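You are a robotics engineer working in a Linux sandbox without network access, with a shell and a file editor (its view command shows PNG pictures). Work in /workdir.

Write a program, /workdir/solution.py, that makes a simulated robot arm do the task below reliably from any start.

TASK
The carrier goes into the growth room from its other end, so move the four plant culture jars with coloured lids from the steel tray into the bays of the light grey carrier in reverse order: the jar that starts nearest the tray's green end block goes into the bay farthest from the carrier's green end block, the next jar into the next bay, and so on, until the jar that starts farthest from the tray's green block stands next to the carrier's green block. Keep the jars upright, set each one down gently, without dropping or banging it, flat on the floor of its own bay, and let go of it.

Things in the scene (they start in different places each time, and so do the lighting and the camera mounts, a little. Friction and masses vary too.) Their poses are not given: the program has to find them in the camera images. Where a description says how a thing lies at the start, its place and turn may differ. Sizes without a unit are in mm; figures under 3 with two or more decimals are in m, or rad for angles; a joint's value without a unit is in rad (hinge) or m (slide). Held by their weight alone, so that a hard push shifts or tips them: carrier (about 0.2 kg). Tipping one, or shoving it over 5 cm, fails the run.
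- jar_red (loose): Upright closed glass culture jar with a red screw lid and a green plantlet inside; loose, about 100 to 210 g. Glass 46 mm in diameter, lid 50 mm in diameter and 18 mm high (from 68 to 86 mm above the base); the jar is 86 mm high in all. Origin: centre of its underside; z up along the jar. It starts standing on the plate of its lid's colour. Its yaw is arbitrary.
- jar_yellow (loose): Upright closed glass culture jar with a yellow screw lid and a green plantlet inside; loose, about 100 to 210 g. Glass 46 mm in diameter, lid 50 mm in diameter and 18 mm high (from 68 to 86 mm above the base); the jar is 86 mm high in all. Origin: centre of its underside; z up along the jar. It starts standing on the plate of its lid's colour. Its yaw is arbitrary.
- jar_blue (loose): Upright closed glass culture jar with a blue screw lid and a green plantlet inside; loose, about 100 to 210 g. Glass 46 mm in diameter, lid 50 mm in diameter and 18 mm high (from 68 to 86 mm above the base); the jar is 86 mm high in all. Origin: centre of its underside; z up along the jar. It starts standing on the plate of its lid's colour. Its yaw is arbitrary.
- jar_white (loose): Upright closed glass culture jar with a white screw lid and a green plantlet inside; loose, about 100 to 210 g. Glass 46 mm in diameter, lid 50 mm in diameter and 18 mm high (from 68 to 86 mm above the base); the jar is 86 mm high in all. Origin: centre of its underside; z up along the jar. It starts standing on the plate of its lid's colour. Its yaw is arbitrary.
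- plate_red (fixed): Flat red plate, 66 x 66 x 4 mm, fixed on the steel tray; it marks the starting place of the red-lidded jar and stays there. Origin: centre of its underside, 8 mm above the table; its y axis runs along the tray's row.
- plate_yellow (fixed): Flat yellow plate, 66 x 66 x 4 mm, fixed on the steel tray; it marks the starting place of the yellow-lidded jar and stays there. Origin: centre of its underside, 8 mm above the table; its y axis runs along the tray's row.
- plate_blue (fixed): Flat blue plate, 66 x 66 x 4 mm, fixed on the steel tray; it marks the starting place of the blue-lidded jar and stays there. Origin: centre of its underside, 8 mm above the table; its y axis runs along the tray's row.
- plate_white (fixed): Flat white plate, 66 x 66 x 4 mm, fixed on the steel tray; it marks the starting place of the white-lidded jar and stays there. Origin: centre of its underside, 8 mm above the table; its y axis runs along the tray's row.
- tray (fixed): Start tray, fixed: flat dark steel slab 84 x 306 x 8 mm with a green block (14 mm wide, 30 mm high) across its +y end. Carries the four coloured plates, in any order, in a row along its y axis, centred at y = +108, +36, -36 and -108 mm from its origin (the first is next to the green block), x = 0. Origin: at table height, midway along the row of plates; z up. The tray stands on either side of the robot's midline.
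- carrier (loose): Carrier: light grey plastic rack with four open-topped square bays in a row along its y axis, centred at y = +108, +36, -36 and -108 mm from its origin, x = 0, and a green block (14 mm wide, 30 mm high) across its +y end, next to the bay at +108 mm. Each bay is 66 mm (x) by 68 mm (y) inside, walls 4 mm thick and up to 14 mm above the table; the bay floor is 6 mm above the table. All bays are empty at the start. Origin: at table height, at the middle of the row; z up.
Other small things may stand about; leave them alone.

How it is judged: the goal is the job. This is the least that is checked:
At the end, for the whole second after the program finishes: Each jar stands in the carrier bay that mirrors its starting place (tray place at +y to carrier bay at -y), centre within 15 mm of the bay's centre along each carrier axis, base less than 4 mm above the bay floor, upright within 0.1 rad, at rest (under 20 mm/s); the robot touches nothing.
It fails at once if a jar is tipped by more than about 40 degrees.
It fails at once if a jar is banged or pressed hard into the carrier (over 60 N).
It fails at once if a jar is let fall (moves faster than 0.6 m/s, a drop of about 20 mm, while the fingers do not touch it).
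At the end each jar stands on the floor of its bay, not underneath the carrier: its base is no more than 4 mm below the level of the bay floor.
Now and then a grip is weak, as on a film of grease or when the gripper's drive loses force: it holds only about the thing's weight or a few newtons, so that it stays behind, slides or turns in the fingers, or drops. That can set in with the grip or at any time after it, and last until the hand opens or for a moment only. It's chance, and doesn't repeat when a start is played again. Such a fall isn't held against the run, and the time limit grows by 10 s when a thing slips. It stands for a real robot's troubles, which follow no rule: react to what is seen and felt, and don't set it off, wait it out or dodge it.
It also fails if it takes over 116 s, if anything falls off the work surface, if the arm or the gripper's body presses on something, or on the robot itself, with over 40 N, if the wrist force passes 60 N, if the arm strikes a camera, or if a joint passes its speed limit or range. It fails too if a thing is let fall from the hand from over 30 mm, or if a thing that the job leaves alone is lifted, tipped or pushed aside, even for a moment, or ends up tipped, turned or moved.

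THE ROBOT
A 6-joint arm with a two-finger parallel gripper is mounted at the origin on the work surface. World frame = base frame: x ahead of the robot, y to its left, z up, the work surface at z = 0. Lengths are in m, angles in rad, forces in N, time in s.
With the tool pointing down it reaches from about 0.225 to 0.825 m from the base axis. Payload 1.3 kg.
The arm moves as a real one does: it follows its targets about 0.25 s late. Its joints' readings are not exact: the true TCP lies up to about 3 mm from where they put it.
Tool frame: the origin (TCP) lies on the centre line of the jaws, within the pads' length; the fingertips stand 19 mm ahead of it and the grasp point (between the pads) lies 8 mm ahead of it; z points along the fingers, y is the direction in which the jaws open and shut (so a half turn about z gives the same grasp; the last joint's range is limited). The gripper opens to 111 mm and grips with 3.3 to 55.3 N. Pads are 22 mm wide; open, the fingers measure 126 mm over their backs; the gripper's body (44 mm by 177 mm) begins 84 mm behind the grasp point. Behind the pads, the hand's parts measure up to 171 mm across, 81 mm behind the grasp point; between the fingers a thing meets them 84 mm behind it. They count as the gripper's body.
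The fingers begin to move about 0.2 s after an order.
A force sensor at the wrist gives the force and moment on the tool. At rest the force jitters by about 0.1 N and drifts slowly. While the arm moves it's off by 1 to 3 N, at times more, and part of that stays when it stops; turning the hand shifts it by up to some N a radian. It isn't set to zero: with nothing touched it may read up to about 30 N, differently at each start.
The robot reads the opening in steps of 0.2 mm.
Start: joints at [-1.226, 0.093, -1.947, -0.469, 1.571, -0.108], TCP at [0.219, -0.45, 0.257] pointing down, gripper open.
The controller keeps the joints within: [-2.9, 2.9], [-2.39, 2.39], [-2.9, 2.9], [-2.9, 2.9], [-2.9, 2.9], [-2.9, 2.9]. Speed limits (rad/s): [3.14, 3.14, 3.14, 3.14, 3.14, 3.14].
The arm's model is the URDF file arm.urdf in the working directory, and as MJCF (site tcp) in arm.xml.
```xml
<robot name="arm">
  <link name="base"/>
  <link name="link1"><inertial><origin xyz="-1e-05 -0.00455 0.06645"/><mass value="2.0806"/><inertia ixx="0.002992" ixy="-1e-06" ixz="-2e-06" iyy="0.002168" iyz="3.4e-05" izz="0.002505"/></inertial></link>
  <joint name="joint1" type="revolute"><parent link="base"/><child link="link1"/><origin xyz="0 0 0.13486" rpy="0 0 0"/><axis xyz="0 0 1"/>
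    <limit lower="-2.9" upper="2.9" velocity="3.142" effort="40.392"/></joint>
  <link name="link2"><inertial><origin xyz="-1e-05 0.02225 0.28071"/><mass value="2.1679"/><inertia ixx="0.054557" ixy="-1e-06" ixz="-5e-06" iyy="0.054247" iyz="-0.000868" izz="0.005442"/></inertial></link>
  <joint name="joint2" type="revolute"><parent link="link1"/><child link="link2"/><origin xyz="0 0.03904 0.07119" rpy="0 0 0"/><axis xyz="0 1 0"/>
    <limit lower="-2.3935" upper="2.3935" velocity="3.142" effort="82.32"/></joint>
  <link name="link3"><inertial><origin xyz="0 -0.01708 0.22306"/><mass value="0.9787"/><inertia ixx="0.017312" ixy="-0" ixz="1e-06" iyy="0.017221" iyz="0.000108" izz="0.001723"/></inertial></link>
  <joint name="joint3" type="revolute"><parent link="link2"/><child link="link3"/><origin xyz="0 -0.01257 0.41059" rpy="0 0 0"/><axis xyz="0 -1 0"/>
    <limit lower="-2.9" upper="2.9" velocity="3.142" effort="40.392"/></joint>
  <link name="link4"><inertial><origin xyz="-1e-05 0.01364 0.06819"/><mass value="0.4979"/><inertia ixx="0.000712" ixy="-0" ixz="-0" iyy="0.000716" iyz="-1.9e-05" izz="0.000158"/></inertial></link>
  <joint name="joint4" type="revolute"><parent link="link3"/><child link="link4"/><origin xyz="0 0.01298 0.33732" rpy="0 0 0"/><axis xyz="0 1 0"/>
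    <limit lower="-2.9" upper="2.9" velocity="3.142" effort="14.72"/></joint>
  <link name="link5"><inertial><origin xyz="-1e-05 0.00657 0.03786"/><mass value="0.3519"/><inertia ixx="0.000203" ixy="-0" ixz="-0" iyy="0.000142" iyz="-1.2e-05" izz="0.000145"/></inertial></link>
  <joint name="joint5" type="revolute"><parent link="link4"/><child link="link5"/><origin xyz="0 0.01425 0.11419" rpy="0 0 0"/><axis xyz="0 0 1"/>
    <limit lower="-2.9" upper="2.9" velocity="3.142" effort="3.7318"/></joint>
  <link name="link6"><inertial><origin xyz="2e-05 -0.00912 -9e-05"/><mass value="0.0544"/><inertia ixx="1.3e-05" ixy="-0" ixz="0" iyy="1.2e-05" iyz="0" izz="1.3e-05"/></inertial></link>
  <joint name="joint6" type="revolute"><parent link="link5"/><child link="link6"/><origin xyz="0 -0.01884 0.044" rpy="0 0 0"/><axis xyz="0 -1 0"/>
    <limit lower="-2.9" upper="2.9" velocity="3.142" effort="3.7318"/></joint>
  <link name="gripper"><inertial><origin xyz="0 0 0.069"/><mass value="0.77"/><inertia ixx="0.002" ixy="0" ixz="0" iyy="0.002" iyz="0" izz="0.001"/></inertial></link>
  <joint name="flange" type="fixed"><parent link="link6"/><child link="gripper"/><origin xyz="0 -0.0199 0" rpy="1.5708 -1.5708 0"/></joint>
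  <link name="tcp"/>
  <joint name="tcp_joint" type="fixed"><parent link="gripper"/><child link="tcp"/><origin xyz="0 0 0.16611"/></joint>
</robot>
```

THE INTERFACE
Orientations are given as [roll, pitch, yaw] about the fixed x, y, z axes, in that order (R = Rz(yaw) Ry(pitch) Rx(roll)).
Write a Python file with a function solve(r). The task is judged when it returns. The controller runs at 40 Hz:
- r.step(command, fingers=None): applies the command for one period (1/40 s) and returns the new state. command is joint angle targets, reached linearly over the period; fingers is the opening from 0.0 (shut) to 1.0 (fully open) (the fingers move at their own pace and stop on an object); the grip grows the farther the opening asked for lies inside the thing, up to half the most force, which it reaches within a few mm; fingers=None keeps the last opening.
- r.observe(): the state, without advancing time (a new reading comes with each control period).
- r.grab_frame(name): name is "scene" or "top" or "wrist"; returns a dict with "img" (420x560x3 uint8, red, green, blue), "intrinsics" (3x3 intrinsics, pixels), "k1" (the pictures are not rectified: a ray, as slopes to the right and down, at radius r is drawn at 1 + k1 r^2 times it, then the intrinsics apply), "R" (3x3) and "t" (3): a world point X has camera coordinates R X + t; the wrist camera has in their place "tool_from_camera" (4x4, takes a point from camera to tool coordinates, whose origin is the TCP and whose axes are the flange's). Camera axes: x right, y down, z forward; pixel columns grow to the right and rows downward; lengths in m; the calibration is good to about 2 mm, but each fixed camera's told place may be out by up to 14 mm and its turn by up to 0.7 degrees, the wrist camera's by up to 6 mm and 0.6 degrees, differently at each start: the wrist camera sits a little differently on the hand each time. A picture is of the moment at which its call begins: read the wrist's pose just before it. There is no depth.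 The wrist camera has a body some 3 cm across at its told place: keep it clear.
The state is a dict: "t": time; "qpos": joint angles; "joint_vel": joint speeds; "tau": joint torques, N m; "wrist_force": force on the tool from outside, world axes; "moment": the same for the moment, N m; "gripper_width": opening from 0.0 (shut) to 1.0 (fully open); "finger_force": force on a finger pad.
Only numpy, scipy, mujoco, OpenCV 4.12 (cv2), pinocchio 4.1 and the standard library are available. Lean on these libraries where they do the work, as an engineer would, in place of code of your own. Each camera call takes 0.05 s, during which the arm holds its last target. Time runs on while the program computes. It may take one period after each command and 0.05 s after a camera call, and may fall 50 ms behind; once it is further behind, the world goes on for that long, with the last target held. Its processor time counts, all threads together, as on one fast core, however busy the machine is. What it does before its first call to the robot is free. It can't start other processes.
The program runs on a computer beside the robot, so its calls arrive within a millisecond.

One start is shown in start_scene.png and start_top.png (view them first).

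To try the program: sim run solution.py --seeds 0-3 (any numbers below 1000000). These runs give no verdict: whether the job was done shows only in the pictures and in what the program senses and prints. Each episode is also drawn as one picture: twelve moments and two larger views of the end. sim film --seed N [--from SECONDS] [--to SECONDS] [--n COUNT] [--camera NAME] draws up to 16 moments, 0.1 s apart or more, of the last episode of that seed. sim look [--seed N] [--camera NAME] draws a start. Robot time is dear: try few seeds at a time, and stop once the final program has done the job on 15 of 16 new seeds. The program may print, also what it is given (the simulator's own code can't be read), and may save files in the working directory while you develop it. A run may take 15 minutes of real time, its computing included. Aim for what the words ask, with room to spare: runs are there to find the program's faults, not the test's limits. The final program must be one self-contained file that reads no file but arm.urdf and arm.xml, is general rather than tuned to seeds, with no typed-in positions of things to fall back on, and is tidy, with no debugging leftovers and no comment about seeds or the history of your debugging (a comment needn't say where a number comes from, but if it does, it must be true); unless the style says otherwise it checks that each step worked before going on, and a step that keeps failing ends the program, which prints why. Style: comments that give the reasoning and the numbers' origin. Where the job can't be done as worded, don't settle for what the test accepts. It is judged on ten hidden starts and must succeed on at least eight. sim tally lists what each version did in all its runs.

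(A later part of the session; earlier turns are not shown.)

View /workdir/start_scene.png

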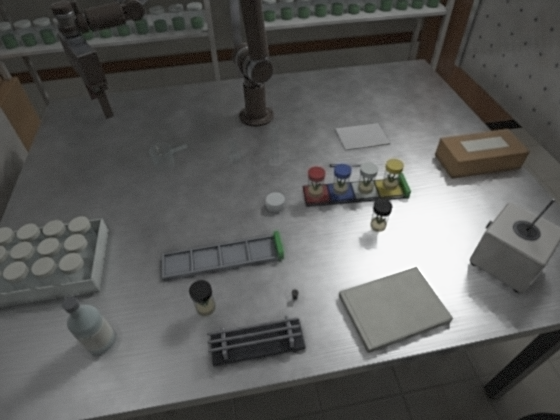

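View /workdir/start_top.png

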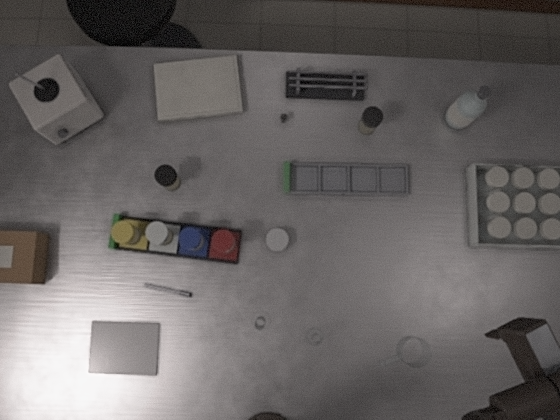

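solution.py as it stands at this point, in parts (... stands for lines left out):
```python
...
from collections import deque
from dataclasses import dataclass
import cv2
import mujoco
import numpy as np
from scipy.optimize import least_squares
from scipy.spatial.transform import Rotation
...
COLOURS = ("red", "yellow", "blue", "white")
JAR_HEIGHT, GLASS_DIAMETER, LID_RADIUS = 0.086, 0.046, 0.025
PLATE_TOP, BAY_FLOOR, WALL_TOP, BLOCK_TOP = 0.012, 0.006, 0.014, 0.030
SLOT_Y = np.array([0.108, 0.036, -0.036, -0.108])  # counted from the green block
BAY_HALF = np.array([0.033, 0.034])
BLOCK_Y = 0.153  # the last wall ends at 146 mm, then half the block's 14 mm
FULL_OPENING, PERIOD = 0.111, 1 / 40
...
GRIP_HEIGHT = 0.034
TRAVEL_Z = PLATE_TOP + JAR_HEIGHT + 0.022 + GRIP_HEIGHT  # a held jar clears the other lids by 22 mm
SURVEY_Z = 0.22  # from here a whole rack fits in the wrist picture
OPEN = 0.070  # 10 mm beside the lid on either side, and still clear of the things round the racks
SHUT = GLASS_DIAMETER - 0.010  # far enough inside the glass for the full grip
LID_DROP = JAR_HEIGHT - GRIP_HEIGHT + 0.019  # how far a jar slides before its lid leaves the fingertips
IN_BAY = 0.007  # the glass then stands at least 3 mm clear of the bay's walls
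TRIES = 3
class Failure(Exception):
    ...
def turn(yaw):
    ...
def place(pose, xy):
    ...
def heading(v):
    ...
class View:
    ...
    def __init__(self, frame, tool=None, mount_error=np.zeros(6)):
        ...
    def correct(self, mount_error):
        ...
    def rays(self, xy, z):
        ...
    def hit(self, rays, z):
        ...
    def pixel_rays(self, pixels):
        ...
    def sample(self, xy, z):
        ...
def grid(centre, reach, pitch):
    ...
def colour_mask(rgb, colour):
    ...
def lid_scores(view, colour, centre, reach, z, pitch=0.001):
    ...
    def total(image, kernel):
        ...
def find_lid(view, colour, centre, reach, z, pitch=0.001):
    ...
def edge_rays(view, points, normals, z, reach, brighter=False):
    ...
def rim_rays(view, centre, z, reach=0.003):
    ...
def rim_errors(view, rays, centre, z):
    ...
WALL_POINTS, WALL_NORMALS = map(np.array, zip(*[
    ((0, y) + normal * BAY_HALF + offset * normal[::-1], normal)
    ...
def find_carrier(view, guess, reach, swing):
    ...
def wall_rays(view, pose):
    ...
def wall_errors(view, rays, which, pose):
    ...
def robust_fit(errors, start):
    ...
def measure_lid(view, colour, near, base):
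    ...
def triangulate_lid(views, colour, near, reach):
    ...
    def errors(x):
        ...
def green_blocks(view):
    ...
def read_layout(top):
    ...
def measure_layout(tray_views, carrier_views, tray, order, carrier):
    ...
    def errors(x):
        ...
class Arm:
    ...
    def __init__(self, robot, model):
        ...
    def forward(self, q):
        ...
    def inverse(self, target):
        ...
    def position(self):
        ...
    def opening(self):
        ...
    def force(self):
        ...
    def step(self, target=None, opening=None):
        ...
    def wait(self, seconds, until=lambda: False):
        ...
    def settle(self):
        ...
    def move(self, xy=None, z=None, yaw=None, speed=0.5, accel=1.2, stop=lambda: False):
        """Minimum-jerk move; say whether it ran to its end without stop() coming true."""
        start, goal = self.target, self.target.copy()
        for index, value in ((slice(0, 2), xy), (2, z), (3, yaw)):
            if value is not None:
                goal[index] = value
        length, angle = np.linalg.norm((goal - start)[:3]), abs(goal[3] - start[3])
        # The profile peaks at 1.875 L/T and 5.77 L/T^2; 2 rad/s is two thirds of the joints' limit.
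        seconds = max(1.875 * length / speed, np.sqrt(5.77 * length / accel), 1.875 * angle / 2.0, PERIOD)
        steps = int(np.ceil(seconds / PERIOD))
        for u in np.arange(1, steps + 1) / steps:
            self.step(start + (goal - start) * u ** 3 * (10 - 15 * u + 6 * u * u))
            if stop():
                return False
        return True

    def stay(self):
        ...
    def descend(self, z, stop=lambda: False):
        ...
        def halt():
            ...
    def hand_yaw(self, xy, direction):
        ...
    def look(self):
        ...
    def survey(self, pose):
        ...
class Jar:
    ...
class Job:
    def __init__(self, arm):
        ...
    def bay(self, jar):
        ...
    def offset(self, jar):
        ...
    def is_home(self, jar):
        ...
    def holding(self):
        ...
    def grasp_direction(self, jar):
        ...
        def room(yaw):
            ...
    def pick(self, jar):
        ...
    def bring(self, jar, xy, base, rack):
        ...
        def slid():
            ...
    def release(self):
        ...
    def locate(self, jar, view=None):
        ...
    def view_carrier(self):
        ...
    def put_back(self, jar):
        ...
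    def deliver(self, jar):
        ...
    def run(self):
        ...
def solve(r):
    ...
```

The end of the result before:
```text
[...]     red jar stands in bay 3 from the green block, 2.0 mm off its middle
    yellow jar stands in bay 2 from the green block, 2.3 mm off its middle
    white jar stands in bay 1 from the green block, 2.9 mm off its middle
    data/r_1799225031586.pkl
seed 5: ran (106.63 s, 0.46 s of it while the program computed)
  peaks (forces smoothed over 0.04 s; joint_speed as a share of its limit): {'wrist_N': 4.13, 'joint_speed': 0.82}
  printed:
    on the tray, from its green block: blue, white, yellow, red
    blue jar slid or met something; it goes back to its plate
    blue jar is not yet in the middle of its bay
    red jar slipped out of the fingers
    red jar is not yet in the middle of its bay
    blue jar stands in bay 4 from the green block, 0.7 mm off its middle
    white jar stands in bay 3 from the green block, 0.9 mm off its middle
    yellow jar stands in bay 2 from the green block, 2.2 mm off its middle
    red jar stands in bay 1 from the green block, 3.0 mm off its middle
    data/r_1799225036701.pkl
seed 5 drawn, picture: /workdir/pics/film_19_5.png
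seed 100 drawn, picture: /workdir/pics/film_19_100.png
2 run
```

```bash
cd /workdir; python3 - <<'E'
s=open('solution.py').read()
a="        length, angle = np.linalg.norm((goal - start)[:3]), abs(goal[3] - start[3])\n"
assert a in s
s=s.replace(a,"""        length = np.linalg.norm((goal - start)[:3])
        angle = abs(goal[3] - start[3] - heading(goal) + heading(start))  # joint 6 also undoes joint 1's swing
""")
open('solution.py','w').write(s)
E
cat solution.py; sim run solution.py --seeds 200-203
```

```text
"""Move four culture jars from the tray into the carrier, in reverse order.

1. The top camera gives the racks' rough places and the order of the jars.
2. The wrist camera looks at each rack with the hand turned three ways. One fit over
   those pictures gives the jars, the carrier and the error of the camera's mount.
3. Each jar is gripped by its glass, carried over the others, lowered until the wrist
   feels the bay's floor, and let go. Every step is checked by sight or by touch.

Lengths are in m, angles in rad, forces in N.
"""
from collections import deque
from dataclasses import dataclass

import cv2
import mujoco
import numpy as np
from scipy.optimize import least_squares
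from scipy.spatial.transform import Rotation

cv2.setNumThreads(1)  # the time of all threads is charged, so more of them gain nothing

# Sizes from the task description.
COLOURS = ("red", "yellow", "blue", "white")
JAR_HEIGHT, GLASS_DIAMETER, LID_RADIUS = 0.086, 0.046, 0.025
PLATE_TOP, BAY_FLOOR, WALL_TOP, BLOCK_TOP = 0.012, 0.006, 0.014, 0.030
SLOT_Y = np.array([0.108, 0.036, -0.036, -0.108])  # counted from the green block
BAY_HALF = np.array([0.033, 0.034])
BLOCK_Y = 0.153  # the last wall ends at 146 mm, then half the block's 14 mm
FULL_OPENING, PERIOD = 0.111, 1 / 40

# TCP above a held jar's base. The pads reach from 19 mm below the TCP to 32 mm above it (measured
# by letting a jar sink until its lid rests on them). So they hold the glass about its middle,
# 2 mm under the lid, and in a bay their tips stay 7 mm above the walls. Long pads about the centre
# of mass keep the jar from swinging, and the lid's overhang bears it if friction does not.
GRIP_HEIGHT = 0.034
TRAVEL_Z = PLATE_TOP + JAR_HEIGHT + 0.022 + GRIP_HEIGHT  # a held jar clears the other lids by 22 mm
SURVEY_Z = 0.22  # from here a whole rack fits in the wrist picture
OPEN = 0.070  # 10 mm beside the lid on either side, and still clear of the things round the racks
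SHUT = GLASS_DIAMETER - 0.010  # far enough inside the glass for the full grip
LID_DROP = JAR_HEIGHT - GRIP_HEIGHT + 0.019  # how far a jar slides before its lid leaves the fingertips
IN_BAY = 0.007  # the glass then stands at least 3 mm clear of the bay's walls
TRIES = 3


class Failure(Exception):
    """A step that cannot be completed; the message says why."""


def turn(yaw):
    """2-D rotation matrix."""
    return np.array([[np.cos(yaw), -np.sin(yaw)], [np.sin(yaw), np.cos(yaw)]])


def place(pose, xy):
    """Points of a rack with pose (x, y, yaw) in world coordinates."""
    return pose[:2] + np.asarray(xy) @ turn(pose[2]).T


def heading(v):
    return np.arctan2(v[1], v[0])


# ---------------------------------------------------------------------------- vision

class View:
    """A picture and the pose of its camera. All that is looked for lies on level planes
    of known height, so the work is done in the world's x and y on such a plane."""

    def __init__(self, frame, tool=None, mount_error=np.zeros(6)):
        self.image = frame["img"].astype(np.float32)
        self.K, self.k1 = frame["intrinsics"], frame["k1"]
        self.tool = tool
        if tool is None:
            self.R, self.eye = frame["R"].T, -frame["R"].T @ frame["t"]
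        else:
            self.mount = frame["tool_from_camera"]
            self.correct(mount_error)

    def correct(self, mount_error):
        """Pose a wrist view, with the told mount shifted and turned by mount_error."""
        p, R = self.tool
        self.eye = p + R @ (self.mount[:3, 3] + mount_error[:3])
        self.R = R @ Rotation.from_rotvec(mount_error[3:]).as_matrix() @ self.mount[:3, :3]

    def rays(self, xy, z):
        """Rays to points of a plane, in camera axes, at unit depth."""
        points = np.concatenate([xy, np.full(xy.shape[:-1] + (1,), z)], axis=-1)
        local = (points - self.eye) @ self.R
        return local / local[..., 2:]

    def hit(self, rays, z):
        """Where rays meet a plane."""
        d = rays @ self.R.T
        return self.eye[:2] + d[..., :2] * (z - self.eye[2]) / d[..., 2:]

    def pixel_rays(self, pixels):
        slopes = cv2.undistortPoints(np.asarray(pixels, float).reshape(-1, 1, 2), self.K,
                                     np.array([self.k1, 0, 0, 0]))[:, 0]
        return np.c_[slopes, np.ones(len(slopes))]

    def sample(self, xy, z):
        """Colours at a 2-D array of points of a plane, and which of them are in the picture."""
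        slopes = self.rays(xy, z)[..., :2]
        r2 = np.minimum((slopes ** 2).sum(-1, keepdims=True), 1.0)  # keeps the lens model one-to-one
        uv = slopes * (1 + self.k1 * r2) * np.diag(self.K)[:2] + self.K[:2, 2]
        inside = ((uv > 1) & (uv < np.array(self.image.shape[1::-1]) - 2)).all(-1)
        colours = cv2.remap(self.image, uv.astype(np.float32), None, cv2.INTER_LINEAR,
                            borderMode=cv2.BORDER_REPLICATE)
        return colours, inside


def grid(centre, reach, pitch):
    """Square of points about centre; world x runs along the columns, y along the rows."""
    offsets = np.arange(-round(reach / pitch), round(reach / pitch) + 1) * pitch
    return np.asarray(centre)[:2] + np.stack(np.meshgrid(offsets, offsets), axis=-1)


def colour_mask(rgb, colour):
    """Which pixels have this colour. The hues (degrees) were read from the cameras' pictures, where
    coloured things show a saturation of 0.29 or more and white lids one under 0.1."""
    hue, saturation, value = cv2.split(cv2.cvtColor(rgb, cv2.COLOR_RGB2HSV))
    if colour == "white":
        return (saturation < 0.18) & (value > 0.55 * np.median(value))  # not a black lid
    centre, tolerance = {"red": (358, 18), "yellow": (46, 15), "green": (122, 30),
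                         "blue": (228, 25)}[colour]
    return (np.abs((hue - centre + 180) % 360 - 180) < tolerance) & (saturation > 0.18) & (value > 25)


def lid_scores(view, colour, centre, reach, z, pitch=0.001):
    """For each point of a grid, how much it looks like the middle of a lid's top (0 to 1).

    A lid often lies against a plate of its own colour, so its colour alone does not place
    it. The score is how well the edges' directions, however faint, follow the lid's circle,
    times the share of the disc that has the right colour."""
    margin = round(LID_RADIUS / pitch) + 4
    xy = grid(centre, (round(reach / pitch) + margin) * pitch, pitch)
    rgb, inside = view.sample(xy, z)
    rgb = cv2.GaussianBlur(rgb, (0, 0), 0.8)
    log = np.log(rgb + 20)  # contrast regardless of the lighting; the 20 damps noise in the dark
    gx, gy = (cv2.Sobel(log, -1, *order, scale=1 / 8) for order in ((1, 0), (0, 1)))
    # Edge direction as a doubled angle (blind to sign), faded out at the level of the noise.
    weight = inside / ((gx * gx + gy * gy).sum(-1) + 0.025 ** 2)
    cos2, sin2 = (gx * gx - gy * gy).sum(-1) * weight, 2 * (gx * gy).sum(-1) * weight
    dx, dy = np.moveaxis(grid((0, 0), margin * pitch, pitch), -1, 0)
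    radius, angle = np.hypot(dx, dy), np.arctan2(dy, dx)
    ring = np.exp(-((radius - LID_RADIUS) / pitch) ** 2)
    disc = 1.0 * (radius < 0.85 * LID_RADIUS)

    def total(image, kernel):
        return cv2.filter2D(image.astype(np.float32), -1, kernel)[margin:-margin, margin:-margin]

    roundness = (total(cos2, ring * np.cos(2 * angle)) + total(sin2, ring * np.sin(2 * angle))) / ring.sum()
    share = total(colour_mask(rgb, colour) & inside, disc) / disc.sum()
    return xy[margin:-margin, margin:-margin], roundness * share ** 2


def find_lid(view, colour, centre, reach, z, pitch=0.001):
    """The best lid of this colour near centre, or None."""
    xy, score = lid_scores(view, colour, centre, reach, z, pitch)
    best = np.unravel_index(score.argmax(), score.shape)
    return xy[best] if score[best] > 0.35 else None  # a lid in full view scores about 0.5 to 0.9


def edge_rays(view, points, normals, z, reach, brighter=False):
    """Search across a contour at each point for the sharpest change of colour (or, if brighter,
    the sharpest rise in brightness). Return the rays to the clear ones, and which these are."""
    pitch, spare = 0.00025, 8  # the spare samples at each end feed the filters
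    n = round(reach / pitch) + spare
    across = points[:, None] + np.arange(-n, n + 1)[:, None] * pitch * normals[:, None]
    along = 0.001 * normals[:, None, ::-1] * [-1, 1]
    rgb, inside = zip(*(view.sample(across + k * along, z) for k in (-1, 0, 1)))
    profiles = cv2.GaussianBlur(np.log(np.mean(rgb, axis=0) + 20), (9, 1), 1.5)
    change = (np.roll(profiles, -3, 1) - np.roll(profiles, 3, 1))[:, spare:-spare]
    strength = change.mean(-1) if brighter else np.sqrt((change ** 2).mean(-1))
    peak = strength.argmax(1)
    # A peak at the end of the search, or under 3 % of contrast, is no edge.
    clear = inside[1].all(1) & (peak > 0) & (peak < strength.shape[1] - 1) & (strength.max(1) > 0.03)
    return view.rays(across[np.arange(len(points)), peak + spare][clear], z), clear


def rim_rays(view, centre, z, reach=0.003):
    """Rays to the rim of a lid's top. Where the lid's side faces the camera its lower edge
    would be taken for the rim, so that part is left out."""
    angles = np.linspace(0, 2 * np.pi, 60, endpoint=False)
    normals = np.c_[np.cos(angles), np.sin(angles)]
    normals = normals[normals @ (view.eye[:2] - centre) < LID_RADIUS]
    return edge_rays(view, centre + LID_RADIUS * normals, normals, z, reach)[0]


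def rim_errors(view, rays, centre, z):
    return np.linalg.norm(view.hit(rays, z) - centre, axis=1) - LID_RADIUS


# Points on the upper edges of the bays, away from the corners, each with its direction out of the
# bay. The table may be darker or brighter than the carrier, but inside a bay it is always darker
# than on the wall's top. The edge against the green block is left out: the block hides or shades it.
WALL_POINTS, WALL_NORMALS = map(np.array, zip(*[
    ((0, y) + normal * BAY_HALF + offset * normal[::-1], normal)
    for y in SLOT_Y for normal in np.array([(1, 0), (-1, 0), (0, 1), (0, -1)])
    for offset in np.linspace(-0.024, 0.024, 6) if not (y == SLOT_Y[0] and normal[1] == 1)]))


def find_carrier(view, guess, reach, swing):
    """Slide and turn the bays' edges about a guess; return the best pose and its score (up to 1)."""
    pitch = 0.001
    local = grid((0, 0), 0.16 + reach, pitch)
    middle, n = len(local) // 2, round(reach / pitch)
    half = round((0.04 + reach + 0.15 * swing) / pitch) + 6
    rgb, inside = view.sample(place(guess, local[:, middle - half:middle + half + 1]), WALL_TOP)
    grey = np.log(rgb.mean(-1) + 20)
    # Rise in brightness over a wall's thickness, saturated so that no strong edge outvotes the rest.
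    rises = [np.tanh((np.roll(g, -2, axis) - np.roll(g, 2, axis)) / 0.12) * inside
             for axis, g in ((1, cv2.blur(grey, (1, 7))), (0, cv2.blur(grey, (7, 1))))]
    best = (None, -np.inf)
    for yaw in np.arange(-swing, swing + 1e-9, 0.01):
        cells = np.rint(WALL_POINTS @ turn(yaw).T / pitch).astype(int) + [half, middle]
        score = sum((nx + ny) * rises[abs(ny)][v - n:v + n + 1, u - n:u + n + 1]
                    for (u, v), (nx, ny) in zip(cells.tolist(), WALL_NORMALS.tolist())) / len(cells)
        v, u = np.unravel_index(score.argmax(), score.shape)
        if score[v, u] > best[1]:
            best = (np.r_[place(guess, (np.array([u, v]) - n) * pitch), guess[2] + yaw], score[v, u])
    return best


def wall_rays(view, pose):
    return edge_rays(view, place(pose, WALL_POINTS), WALL_NORMALS @ turn(pose[2]).T, WALL_TOP,
                     0.003, brighter=True)


def wall_errors(view, rays, which, pose):
    local = (view.hit(rays, WALL_TOP) - pose[:2]) @ turn(pose[2])
    return ((local - WALL_POINTS[which]) * WALL_NORMALS[which]).sum(1)


def robust_fit(errors, start):
    """Least squares in mm that shrugs off points on the wrong edge."""
    return least_squares(lambda x: 1000 * errors(x), start, loss="cauchy", f_scale=0.6,
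                         x_scale=0.001, ftol=1e-5, max_nfev=30).x


def measure_lid(view, colour, near, base):
    """Position of a jar that stands at a known height within 20 mm of a place, or None."""
    z = base + JAR_HEIGHT
    xy = find_lid(view, colour, near, 0.02, z)
    if xy is None:
        return None
    rays = rim_rays(view, xy, z)
    return robust_fit(lambda x: rim_errors(view, rays, x, z), xy) if len(rays) > 10 else xy


def triangulate_lid(views, colour, near, reach):
    """Position and height of a lid's top from views with the hand turned differently, or None.
    A jar that lies on its side shows no level circle and is not found."""
    z = BAY_FLOOR + JAR_HEIGHT  # within 6 mm of a jar on the table or on a plate
    seen = [(view, find_lid(view, colour, near, reach, z)) for view in views]
    seen = [(view, xy) for view, xy in seen if xy is not None]
    if len(seen) < 2:
        return None
    rims = [(view, rim_rays(view, xy, z)) for view, xy in seen]

    def errors(x):
        return np.concatenate([rim_errors(view, rays, x[:2], x[2]) for view, rays in rims])

    lid = robust_fit(errors, np.r_[np.mean([xy for _, xy in seen], axis=0), z])
    # A true lid fits to a pixel (about 1 mm) and at a jar's height; other round things do not.
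    return lid if np.median(np.abs(errors(lid))) < 0.001 and abs(lid[2] - z) < 0.012 else None


def green_blocks(view):
    """Centre and direction of each green end block in the top picture."""
    mask = colour_mask(cv2.GaussianBlur(view.image, (0, 0), 0.8), "green")
    # A lid (some 23 pixels across) can cut the tray's block in two; growing the mask rejoins it.
    count, labels = cv2.connectedComponents(cv2.dilate(mask.astype(np.uint8), np.ones((21, 21))))
    blocks = []
    for label in range(1, count):
        pixels = np.argwhere(mask & (labels == label))[:, ::-1]
        if len(pixels) >= 25:
            points = view.hit(view.pixel_rays(pixels), 0.8 * BLOCK_TOP)  # the top, and some of a side
            centre = points.mean(0)
            blocks.append((centre, heading(np.linalg.svd(points - centre, full_matrices=False)[2][0])))
    return blocks


def read_layout(top):
    """Rough poses of tray and carrier, and the lid colours counted from the tray's green block."""
    blocks = green_blocks(top)
    if len(blocks) < 2:
        raise Failure("the top camera does not show both green end blocks")
    z = PLATE_TOP + JAR_HEIGHT
    trays = []
    for index, (block, _) in enumerate(blocks):
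        # White lids stand elsewhere on the table too: white gets the place the others leave.
        lids = [find_lid(top, colour, block, 0.29, z, 0.002) for colour in COLOURS[:3]]
        if any(lid is None for lid in lids):
            continue
        lids = np.array(lids)
        distances = np.linalg.norm(lids - block, axis=1)
        slots = np.abs(distances[:, None] - (BLOCK_Y - SLOT_Y)).argmin(1)
        if len(set(slots)) == 3:
            row, origin = np.polyfit(np.r_[SLOT_Y[slots], BLOCK_Y], np.vstack([lids, block]), 1)
< truncated lines 301-428 >
...(goal - start)[:3])
        angle = abs(goal[3] - start[3] - heading(goal) + heading(start))  # joint 6 also undoes joint 1's swing
        # The profile peaks at 1.875 L/T and 5.77 L/T^2; 2 rad/s is two thirds of the joints' limit.
        seconds = max(1.875 * length / speed, np.sqrt(5.77 * length / accel), 1.875 * angle / 2.0, PERIOD)
        steps = int(np.ceil(seconds / PERIOD))
        for u in np.arange(1, steps + 1) / steps:
            self.step(start + (goal - start) * u ** 3 * (10 - 15 * u + 6 * u * u))
            if stop():
                return False
        return True

    def stay(self):
        """Take back the part of a descent that the lagging arm has not yet made."""
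        self.step(np.r_[self.target[:2], self.position[2], self.target[3]])

    def descend(self, z, stop=lambda: False):
        """Go down through what should be free space; go back up if anything is met or stop()
        comes true. 6 N is twice the usual error of the force while the arm moves."""
        height, free = self.target[2], self.force

        def halt():
            return self.force - free > 6 or stop()

        if self.move(z=z, speed=0.18, stop=halt):
            self.settle()
            if not halt():
                return True
        self.stay()
        self.move(z=height, speed=0.2)
        return False

    def hand_yaw(self, xy, direction):
        """Of the yaws a half turn apart that give the same grasp, the nearest in joint 6's range.
        That joint stands at the bearing minus the yaw, less up to 0.2 rad for the arm's offsets."""
        options = direction + np.pi * np.arange(-4, 5)
        options = options[np.abs(options - heading(xy)) < 2.65]
        return options[np.abs(options - self.target[3]).argmin()]

    def look(self):
        self.settle()
        tool = self.forward(self.robot.observe()["qpos"])
        return View(self.robot.grab_frame("wrist"), tool, self.mount_error)

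    def survey(self, pose):
        """Three pictures from above a place, with the hand a quarter turn apart."""
        bearing = heading(pose[:2])
        middle = bearing + (pose[2] - bearing + np.pi / 2) % np.pi - np.pi / 2
        yaws = np.clip(middle + np.array([-1, 0, 1]) * np.pi / 2, bearing - 2.65, bearing + 2.65)
        views = []
        for yaw in yaws if self.target[3] < middle else yaws[::-1]:
            self.move(pose[:2], SURVEY_Z, yaw)
            views.append(self.look())
        return views


# ---------------------------------------------------------------------------- the job

@dataclass
class Jar:
    colour: str
    bay: int  # where it belongs, counted from the carrier's green block
    start: np.ndarray  # its place on the tray
    xy: np.ndarray  # where it stands, or was last held
    base: float  # the height of what it stands on


class Job:
    def __init__(self, arm):
        """Find everything. The rack nearer the hand is visited first."""
        self.arm = arm
        self.tray, order, carrier = read_layout(View(arm.robot.grab_frame("top")))
        racks = {"tray": self.tray, "carrier": carrier}
        visits = sorted(racks, key=lambda name: np.linalg.norm(racks[name][:2] - arm.target[:2]))
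        views = {name: arm.survey(racks[name]) for name in visits}
        arm.mount_error, self.carrier, places = measure_layout(
            views["tray"], views["carrier"], self.tray, order, carrier)
        self.tray[:2] = places.mean(0)
        self.jars = [Jar(colour, 3 - slot, places[slot], places[slot], PLATE_TOP)
                     for slot, colour in enumerate(order)]
        print("on the tray, from its green block:", ", ".join(order))

    def bay(self, jar):
        return place(self.carrier, (0, SLOT_Y[jar.bay]))

    def offset(self, jar):
        """From the middle of the jar's bay to the jar, along the carrier's axes."""
        return (jar.xy - self.bay(jar)) @ turn(self.carrier[2])

    def is_home(self, jar):
        return np.abs(self.offset(jar)).max() < IN_BAY

    def holding(self):
        """What the pads touch. The glass is 46 mm across and the lid 50 mm, so the opening
        tells when a jar has slid down to its lid or out of the hand."""
        if self.arm.opening < GLASS_DIAMETER - 0.004:
            return None
        return "glass" if self.arm.opening < GLASS_DIAMETER + 0.002 else "lid"

    def grasp_direction(self, jar):
        """Hand yaw that keeps the fingers farthest from the other jars and the green blocks.
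        For a jar in a row, the jaws then open across the row."""
        others = [other.xy for other in self.jars if other is not jar]
        others += [place(rack, (x, BLOCK_Y)) for rack in (self.tray, self.carrier)
                   for x in np.linspace(-0.042, 0.042, 7)]  # as wide as the tray
        rack = min(self.tray, self.carrier, key=lambda pose: np.linalg.norm(pose[:2] - jar.xy))

        def room(yaw):
            fingers = place(np.r_[jar.xy, yaw], [(0, OPEN / 2), (0, -OPEN / 2)])
            # 50 mm clears a lid and a finger with 10 mm to spare; more earns nothing.
            return min(np.linalg.norm(fingers[:, None] - others, axis=-1).min(), 0.05)

        return max(rack[2] + np.pi / 2 + np.pi / 8 * np.array([0, 1, -1, 2, -2, 3, -3, 4]), key=room)

    def pick(self, jar):
        """Grip a jar by its glass. If that fails, leave the hand open above it and say what went wrong."""
        arm = self.arm
        arm.step(opening=OPEN)
        arm.move(jar.xy, TRAVEL_Z, arm.hand_yaw(jar.xy, self.grasp_direction(jar)))
        seen = measure_lid(arm.look(), jar.colour, jar.xy, jar.base)
        # One picture is good to about 2 mm, worse than the survey, so it serves only as a check.
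        if seen is None or np.linalg.norm(seen - jar.xy) > 0.005:
            return "is not where it was"
        if not arm.descend(jar.base + GRIP_HEIGHT):
            return "cannot be reached: the hand met something"
        arm.step(opening=SHUT)
        arm.wait(1.0, lambda: arm.state["finger_force"] > 3)  # the gripper's least force
        arm.wait(0.1)  # the fingers centre the jar and the grip builds up
        if self.holding() != "glass":
            self.release()
            return "was not gripped by its glass"
        return None

    def bring(self, jar, xy, base, rack):
        """Carry the held jar to a place on a rack and lower it until the wrist feels it stand.
        Return how far above the expected height that was; infinity if the jar slid or met
        something on the way."""
        arm, grip, floor = self.arm, self.holding(), base + GRIP_HEIGHT
        sag = LID_DROP if grip == "lid" else 0.0  # how much lower than when gripped it may hang

        def slid():
            return self.holding() != grip

        # The moves are gentle, so that they add little to the load on the grip.
        arrived = (arm.move(z=TRAVEL_Z + sag, speed=0.2, accel=0.8, stop=slid)
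                   and arm.move(xy, None, arm.hand_yaw(xy, rack[2] + np.pi / 2), 0.4, 0.8, stop=slid))
        jar.xy = arm.position[:2]
        arm.settle()
        # Creeping starts above a wall's top (8 mm), even for a jar that has sunk a few mm.
        if not (arrived and arm.descend(floor + sag + 0.014, stop=slid)):
            return np.inf
        jar.xy, jar.base, free = xy, base, arm.force
        # Under a weak grip the force never builds up: the pads just slide down the glass. So the
        # creep also ends 3 mm past the floor, while the fingertips are still above the walls, and
        # goes 2 mm farther only if the hand has not been relieved of the jar's weight by then.
        for lowest in (floor - 0.003, floor - 0.005):
            while arm.target[2] > lowest and arm.force - free < 2.0:
                arm.step(arm.target - [0, 0, 0.010 * PERIOD, 0])
            if arm.wait(0.4, lambda: arm.force - free > 2.0) or arm.force - free > 0.6:
                break  # the lightest jar weighs 1 N; the reading wanders by 0.4 N at this speed
        arm.stay()
        return arm.position[2] - floor

    def release(self):
        """Open the hand, make sure that it is open, and rise."""
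        arm = self.arm
        for _ in range(TRIES):
            arm.step(opening=OPEN)
            if arm.wait(1.0, lambda: arm.opening > OPEN - 0.002):
                arm.move(z=max(TRAVEL_Z, arm.target[2]), speed=0.3)
                return
            # Fingers jammed against a bay's walls would lift the carrier: slacken, rise a little.
            arm.step(opening=GLASS_DIAMETER + 0.003)
            arm.wait(0.4)
            arm.move(z=arm.target[2] + 0.003)
        raise Failure("the fingers do not open")

    def locate(self, jar, view=None):
        """Measure where a jar stands: from the given picture if that shows it in its expected
        place, else from new ones of the 130 mm round it (about as far as they overlap)."""
        seen = None if view is None else measure_lid(view, jar.colour, jar.xy, jar.base)
        if seen is not None:
            jar.xy = seen
            return
        lid = triangulate_lid(self.arm.survey(np.r_[jar.xy, self.carrier[2]]), jar.colour, jar.xy, 0.13)
        if lid is None:
            raise Failure(f"the {jar.colour} jar is not standing upright near where it last was")
        jar.xy, jar.base = lid[:2], max(lid[2] - JAR_HEIGHT, 0.0)

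    def view_carrier(self):
        """Measure the carrier anew, as it is loose and may have been nudged; return the picture."""
        arm = self.arm
        arm.move(self.carrier[:2], SURVEY_Z, arm.hand_yaw(self.carrier[:2], self.carrier[2]))
        view = arm.look()
        pose, score = find_carrier(view, self.carrier, 0.03, 0.12)
        if score < 0.3:  # with all four jars hiding walls it scores about 0.65
            raise Failure("the carrier is no longer where it was")
        rays, which = wall_rays(view, pose)
        self.carrier = robust_fit(lambda x: wall_errors(view, rays, which, x), pose)
        return view

    def put_back(self, jar):
        """Stand a jar on its plate again, from where it can be gripped afresh. One that has slid,
        or that stops above the bay's floor, may sit askew in the fingers, and if let go in the bay
        it could be left leaning on a wall."""
        for _ in range(TRIES):
            if not self.holding():
                print(f"{jar.colour} jar slipped out of the fingers")
                self.release()
                self.locate(jar)
                return
            print(f"{jar.colour} jar slid or met something; it goes back to its plate")
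            if np.isfinite(self.bring(jar, jar.start, PLATE_TOP, self.tray)):
                self.release()
                self.locate(jar, self.arm.look())
                return
        raise Failure(f"the {jar.colour} jar cannot be put down")

    def deliver(self, jar):
        """Move a jar from where it stands into its bay, and see that it is there."""
        for _ in range(TRIES):
            trouble = self.pick(jar)
            if trouble:
                print(f"{jar.colour} jar {trouble}")
                self.locate(jar)
            # On a wall's top the jar stops 8 mm early; sunk onto its lid, 2 mm early.
            elif self.bring(jar, self.bay(jar), BAY_FLOOR, self.carrier) < 0.006:
                self.release()
                self.locate(jar, self.arm.look())
            else:
                self.put_back(jar)
                self.view_carrier()
            if self.is_home(jar):
                return
            print(f"{jar.colour} jar is not yet in the middle of its bay")
        raise Failure(f"the {jar.colour} jar is not in its bay after {TRIES} tries")

    def run(self):
        """Deliver the jars, then check them all against the carrier in one picture."""
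        pending = self.jars
        for _ in range(TRIES):
            for jar in pending:
                self.deliver(jar)
            view = self.view_carrier()
            for jar in self.jars:
                self.locate(jar, view)
            pending = [jar for jar in self.jars if not self.is_home(jar)]
            if not pending:
                for jar in self.jars:
                    print(f"{jar.colour} jar stands in bay {jar.bay + 1} from the green block, "
                          f"{1000 * np.linalg.norm(self.offset(jar)):.1f} mm off its middle")
                return
        raise Failure("the jars do not stay in their bays")


def solve(r):
    model = mujoco.MjModel.from_xml_path("arm.xml")
    try:
        Job(Arm(r, model)).run()
    except Failure as failure:
        print("stopped:", failure)
seed 200: ran (67.01 s, 0.33 s of it while the program computed)
  peaks (forces smoothed over 0.04 s; joint_speed as a share of its limit): {'wrist_N': 4.44, 'joint_speed': 0.62}
  printed:
    on the tray, from its green block: blue, red, yellow, white
    blue jar stands in bay 4 from the green block, 3.2 mm off its middle
    red jar stands in bay 3 from the green block, 2.5 mm off its middle
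    yellow jar stands in bay 2 from the green block, 1.7 mm off its middle
    white jar stands in bay 1 from the green block, 1.2 mm off its middle
seed 201: ran (66.84 s, 0.32 s of it while the program computed)
  peaks (forces smoothed over 0.04 s; joint_speed as a share of its limit): {'wrist_N': 3.66, 'joint_speed': 0.61}
  printed:
    on the tray, from its green block: red, blue, yellow, white
    red jar stands in bay 4 from the green block, 1.8 mm off its middle
    blue jar stands in bay 3 from the green block, 1.9 mm off its middle
    yellow jar stands in bay 2 from the green block, 2.4 mm off its middle
    white jar stands in bay 1 from the green block, 3.0 mm off its middle
seed 202: ran (67.86 s, 0.33 s of it while the program computed)
  peaks (forces smoothed over 0.04 s; joint_speed as a share of its limit): {'wrist_N': 3.6, 'joint_speed': 0.61}
  printed:
    on the tray, from its green block: blue, yellow, white, red
    blue jar stands in bay 4 from the green block, 3.1 mm off its middle
    yellow jar stands in bay 3 from the green block, 1.9 mm off its middle
    white jar stands in bay 2 from the green block, 2.3 mm off its middle
    red jar stands in bay 1 from the green block, 2.3 mm off its middle
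seed 203: ran (71.88 s, 0.33 s of it while the program computed)
  peaks (forces smoothed over 0.04 s; joint_speed as a share of its limit): {'wrist_N': 3.64, 'joint_speed': 0.61}
  printed:
    on the tray, from its green block: red, white, blue, yellow
    red jar stands in bay 4 from the green block, 2.0 mm off its middle
    white jar stands in bay 3 from the green block, 1.3 mm off its middle
    blue jar stands in bay 2 from the green block, 2.0 mm off its middle
    yellow jar stands in bay 1 from the green block, 2.0 mm off its middle
seed 200 drawn, picture: /workdir/pics/film_23_200.png
seed 201 drawn, picture: /workdir/pics/film_23_201.png
seed 202 drawn, picture: /workdir/pics/film_23_202.png
seed 203 drawn, picture: /workdir/pics/film_23_203.png
4 run
```

View /workdir/pics/film_23_203.png

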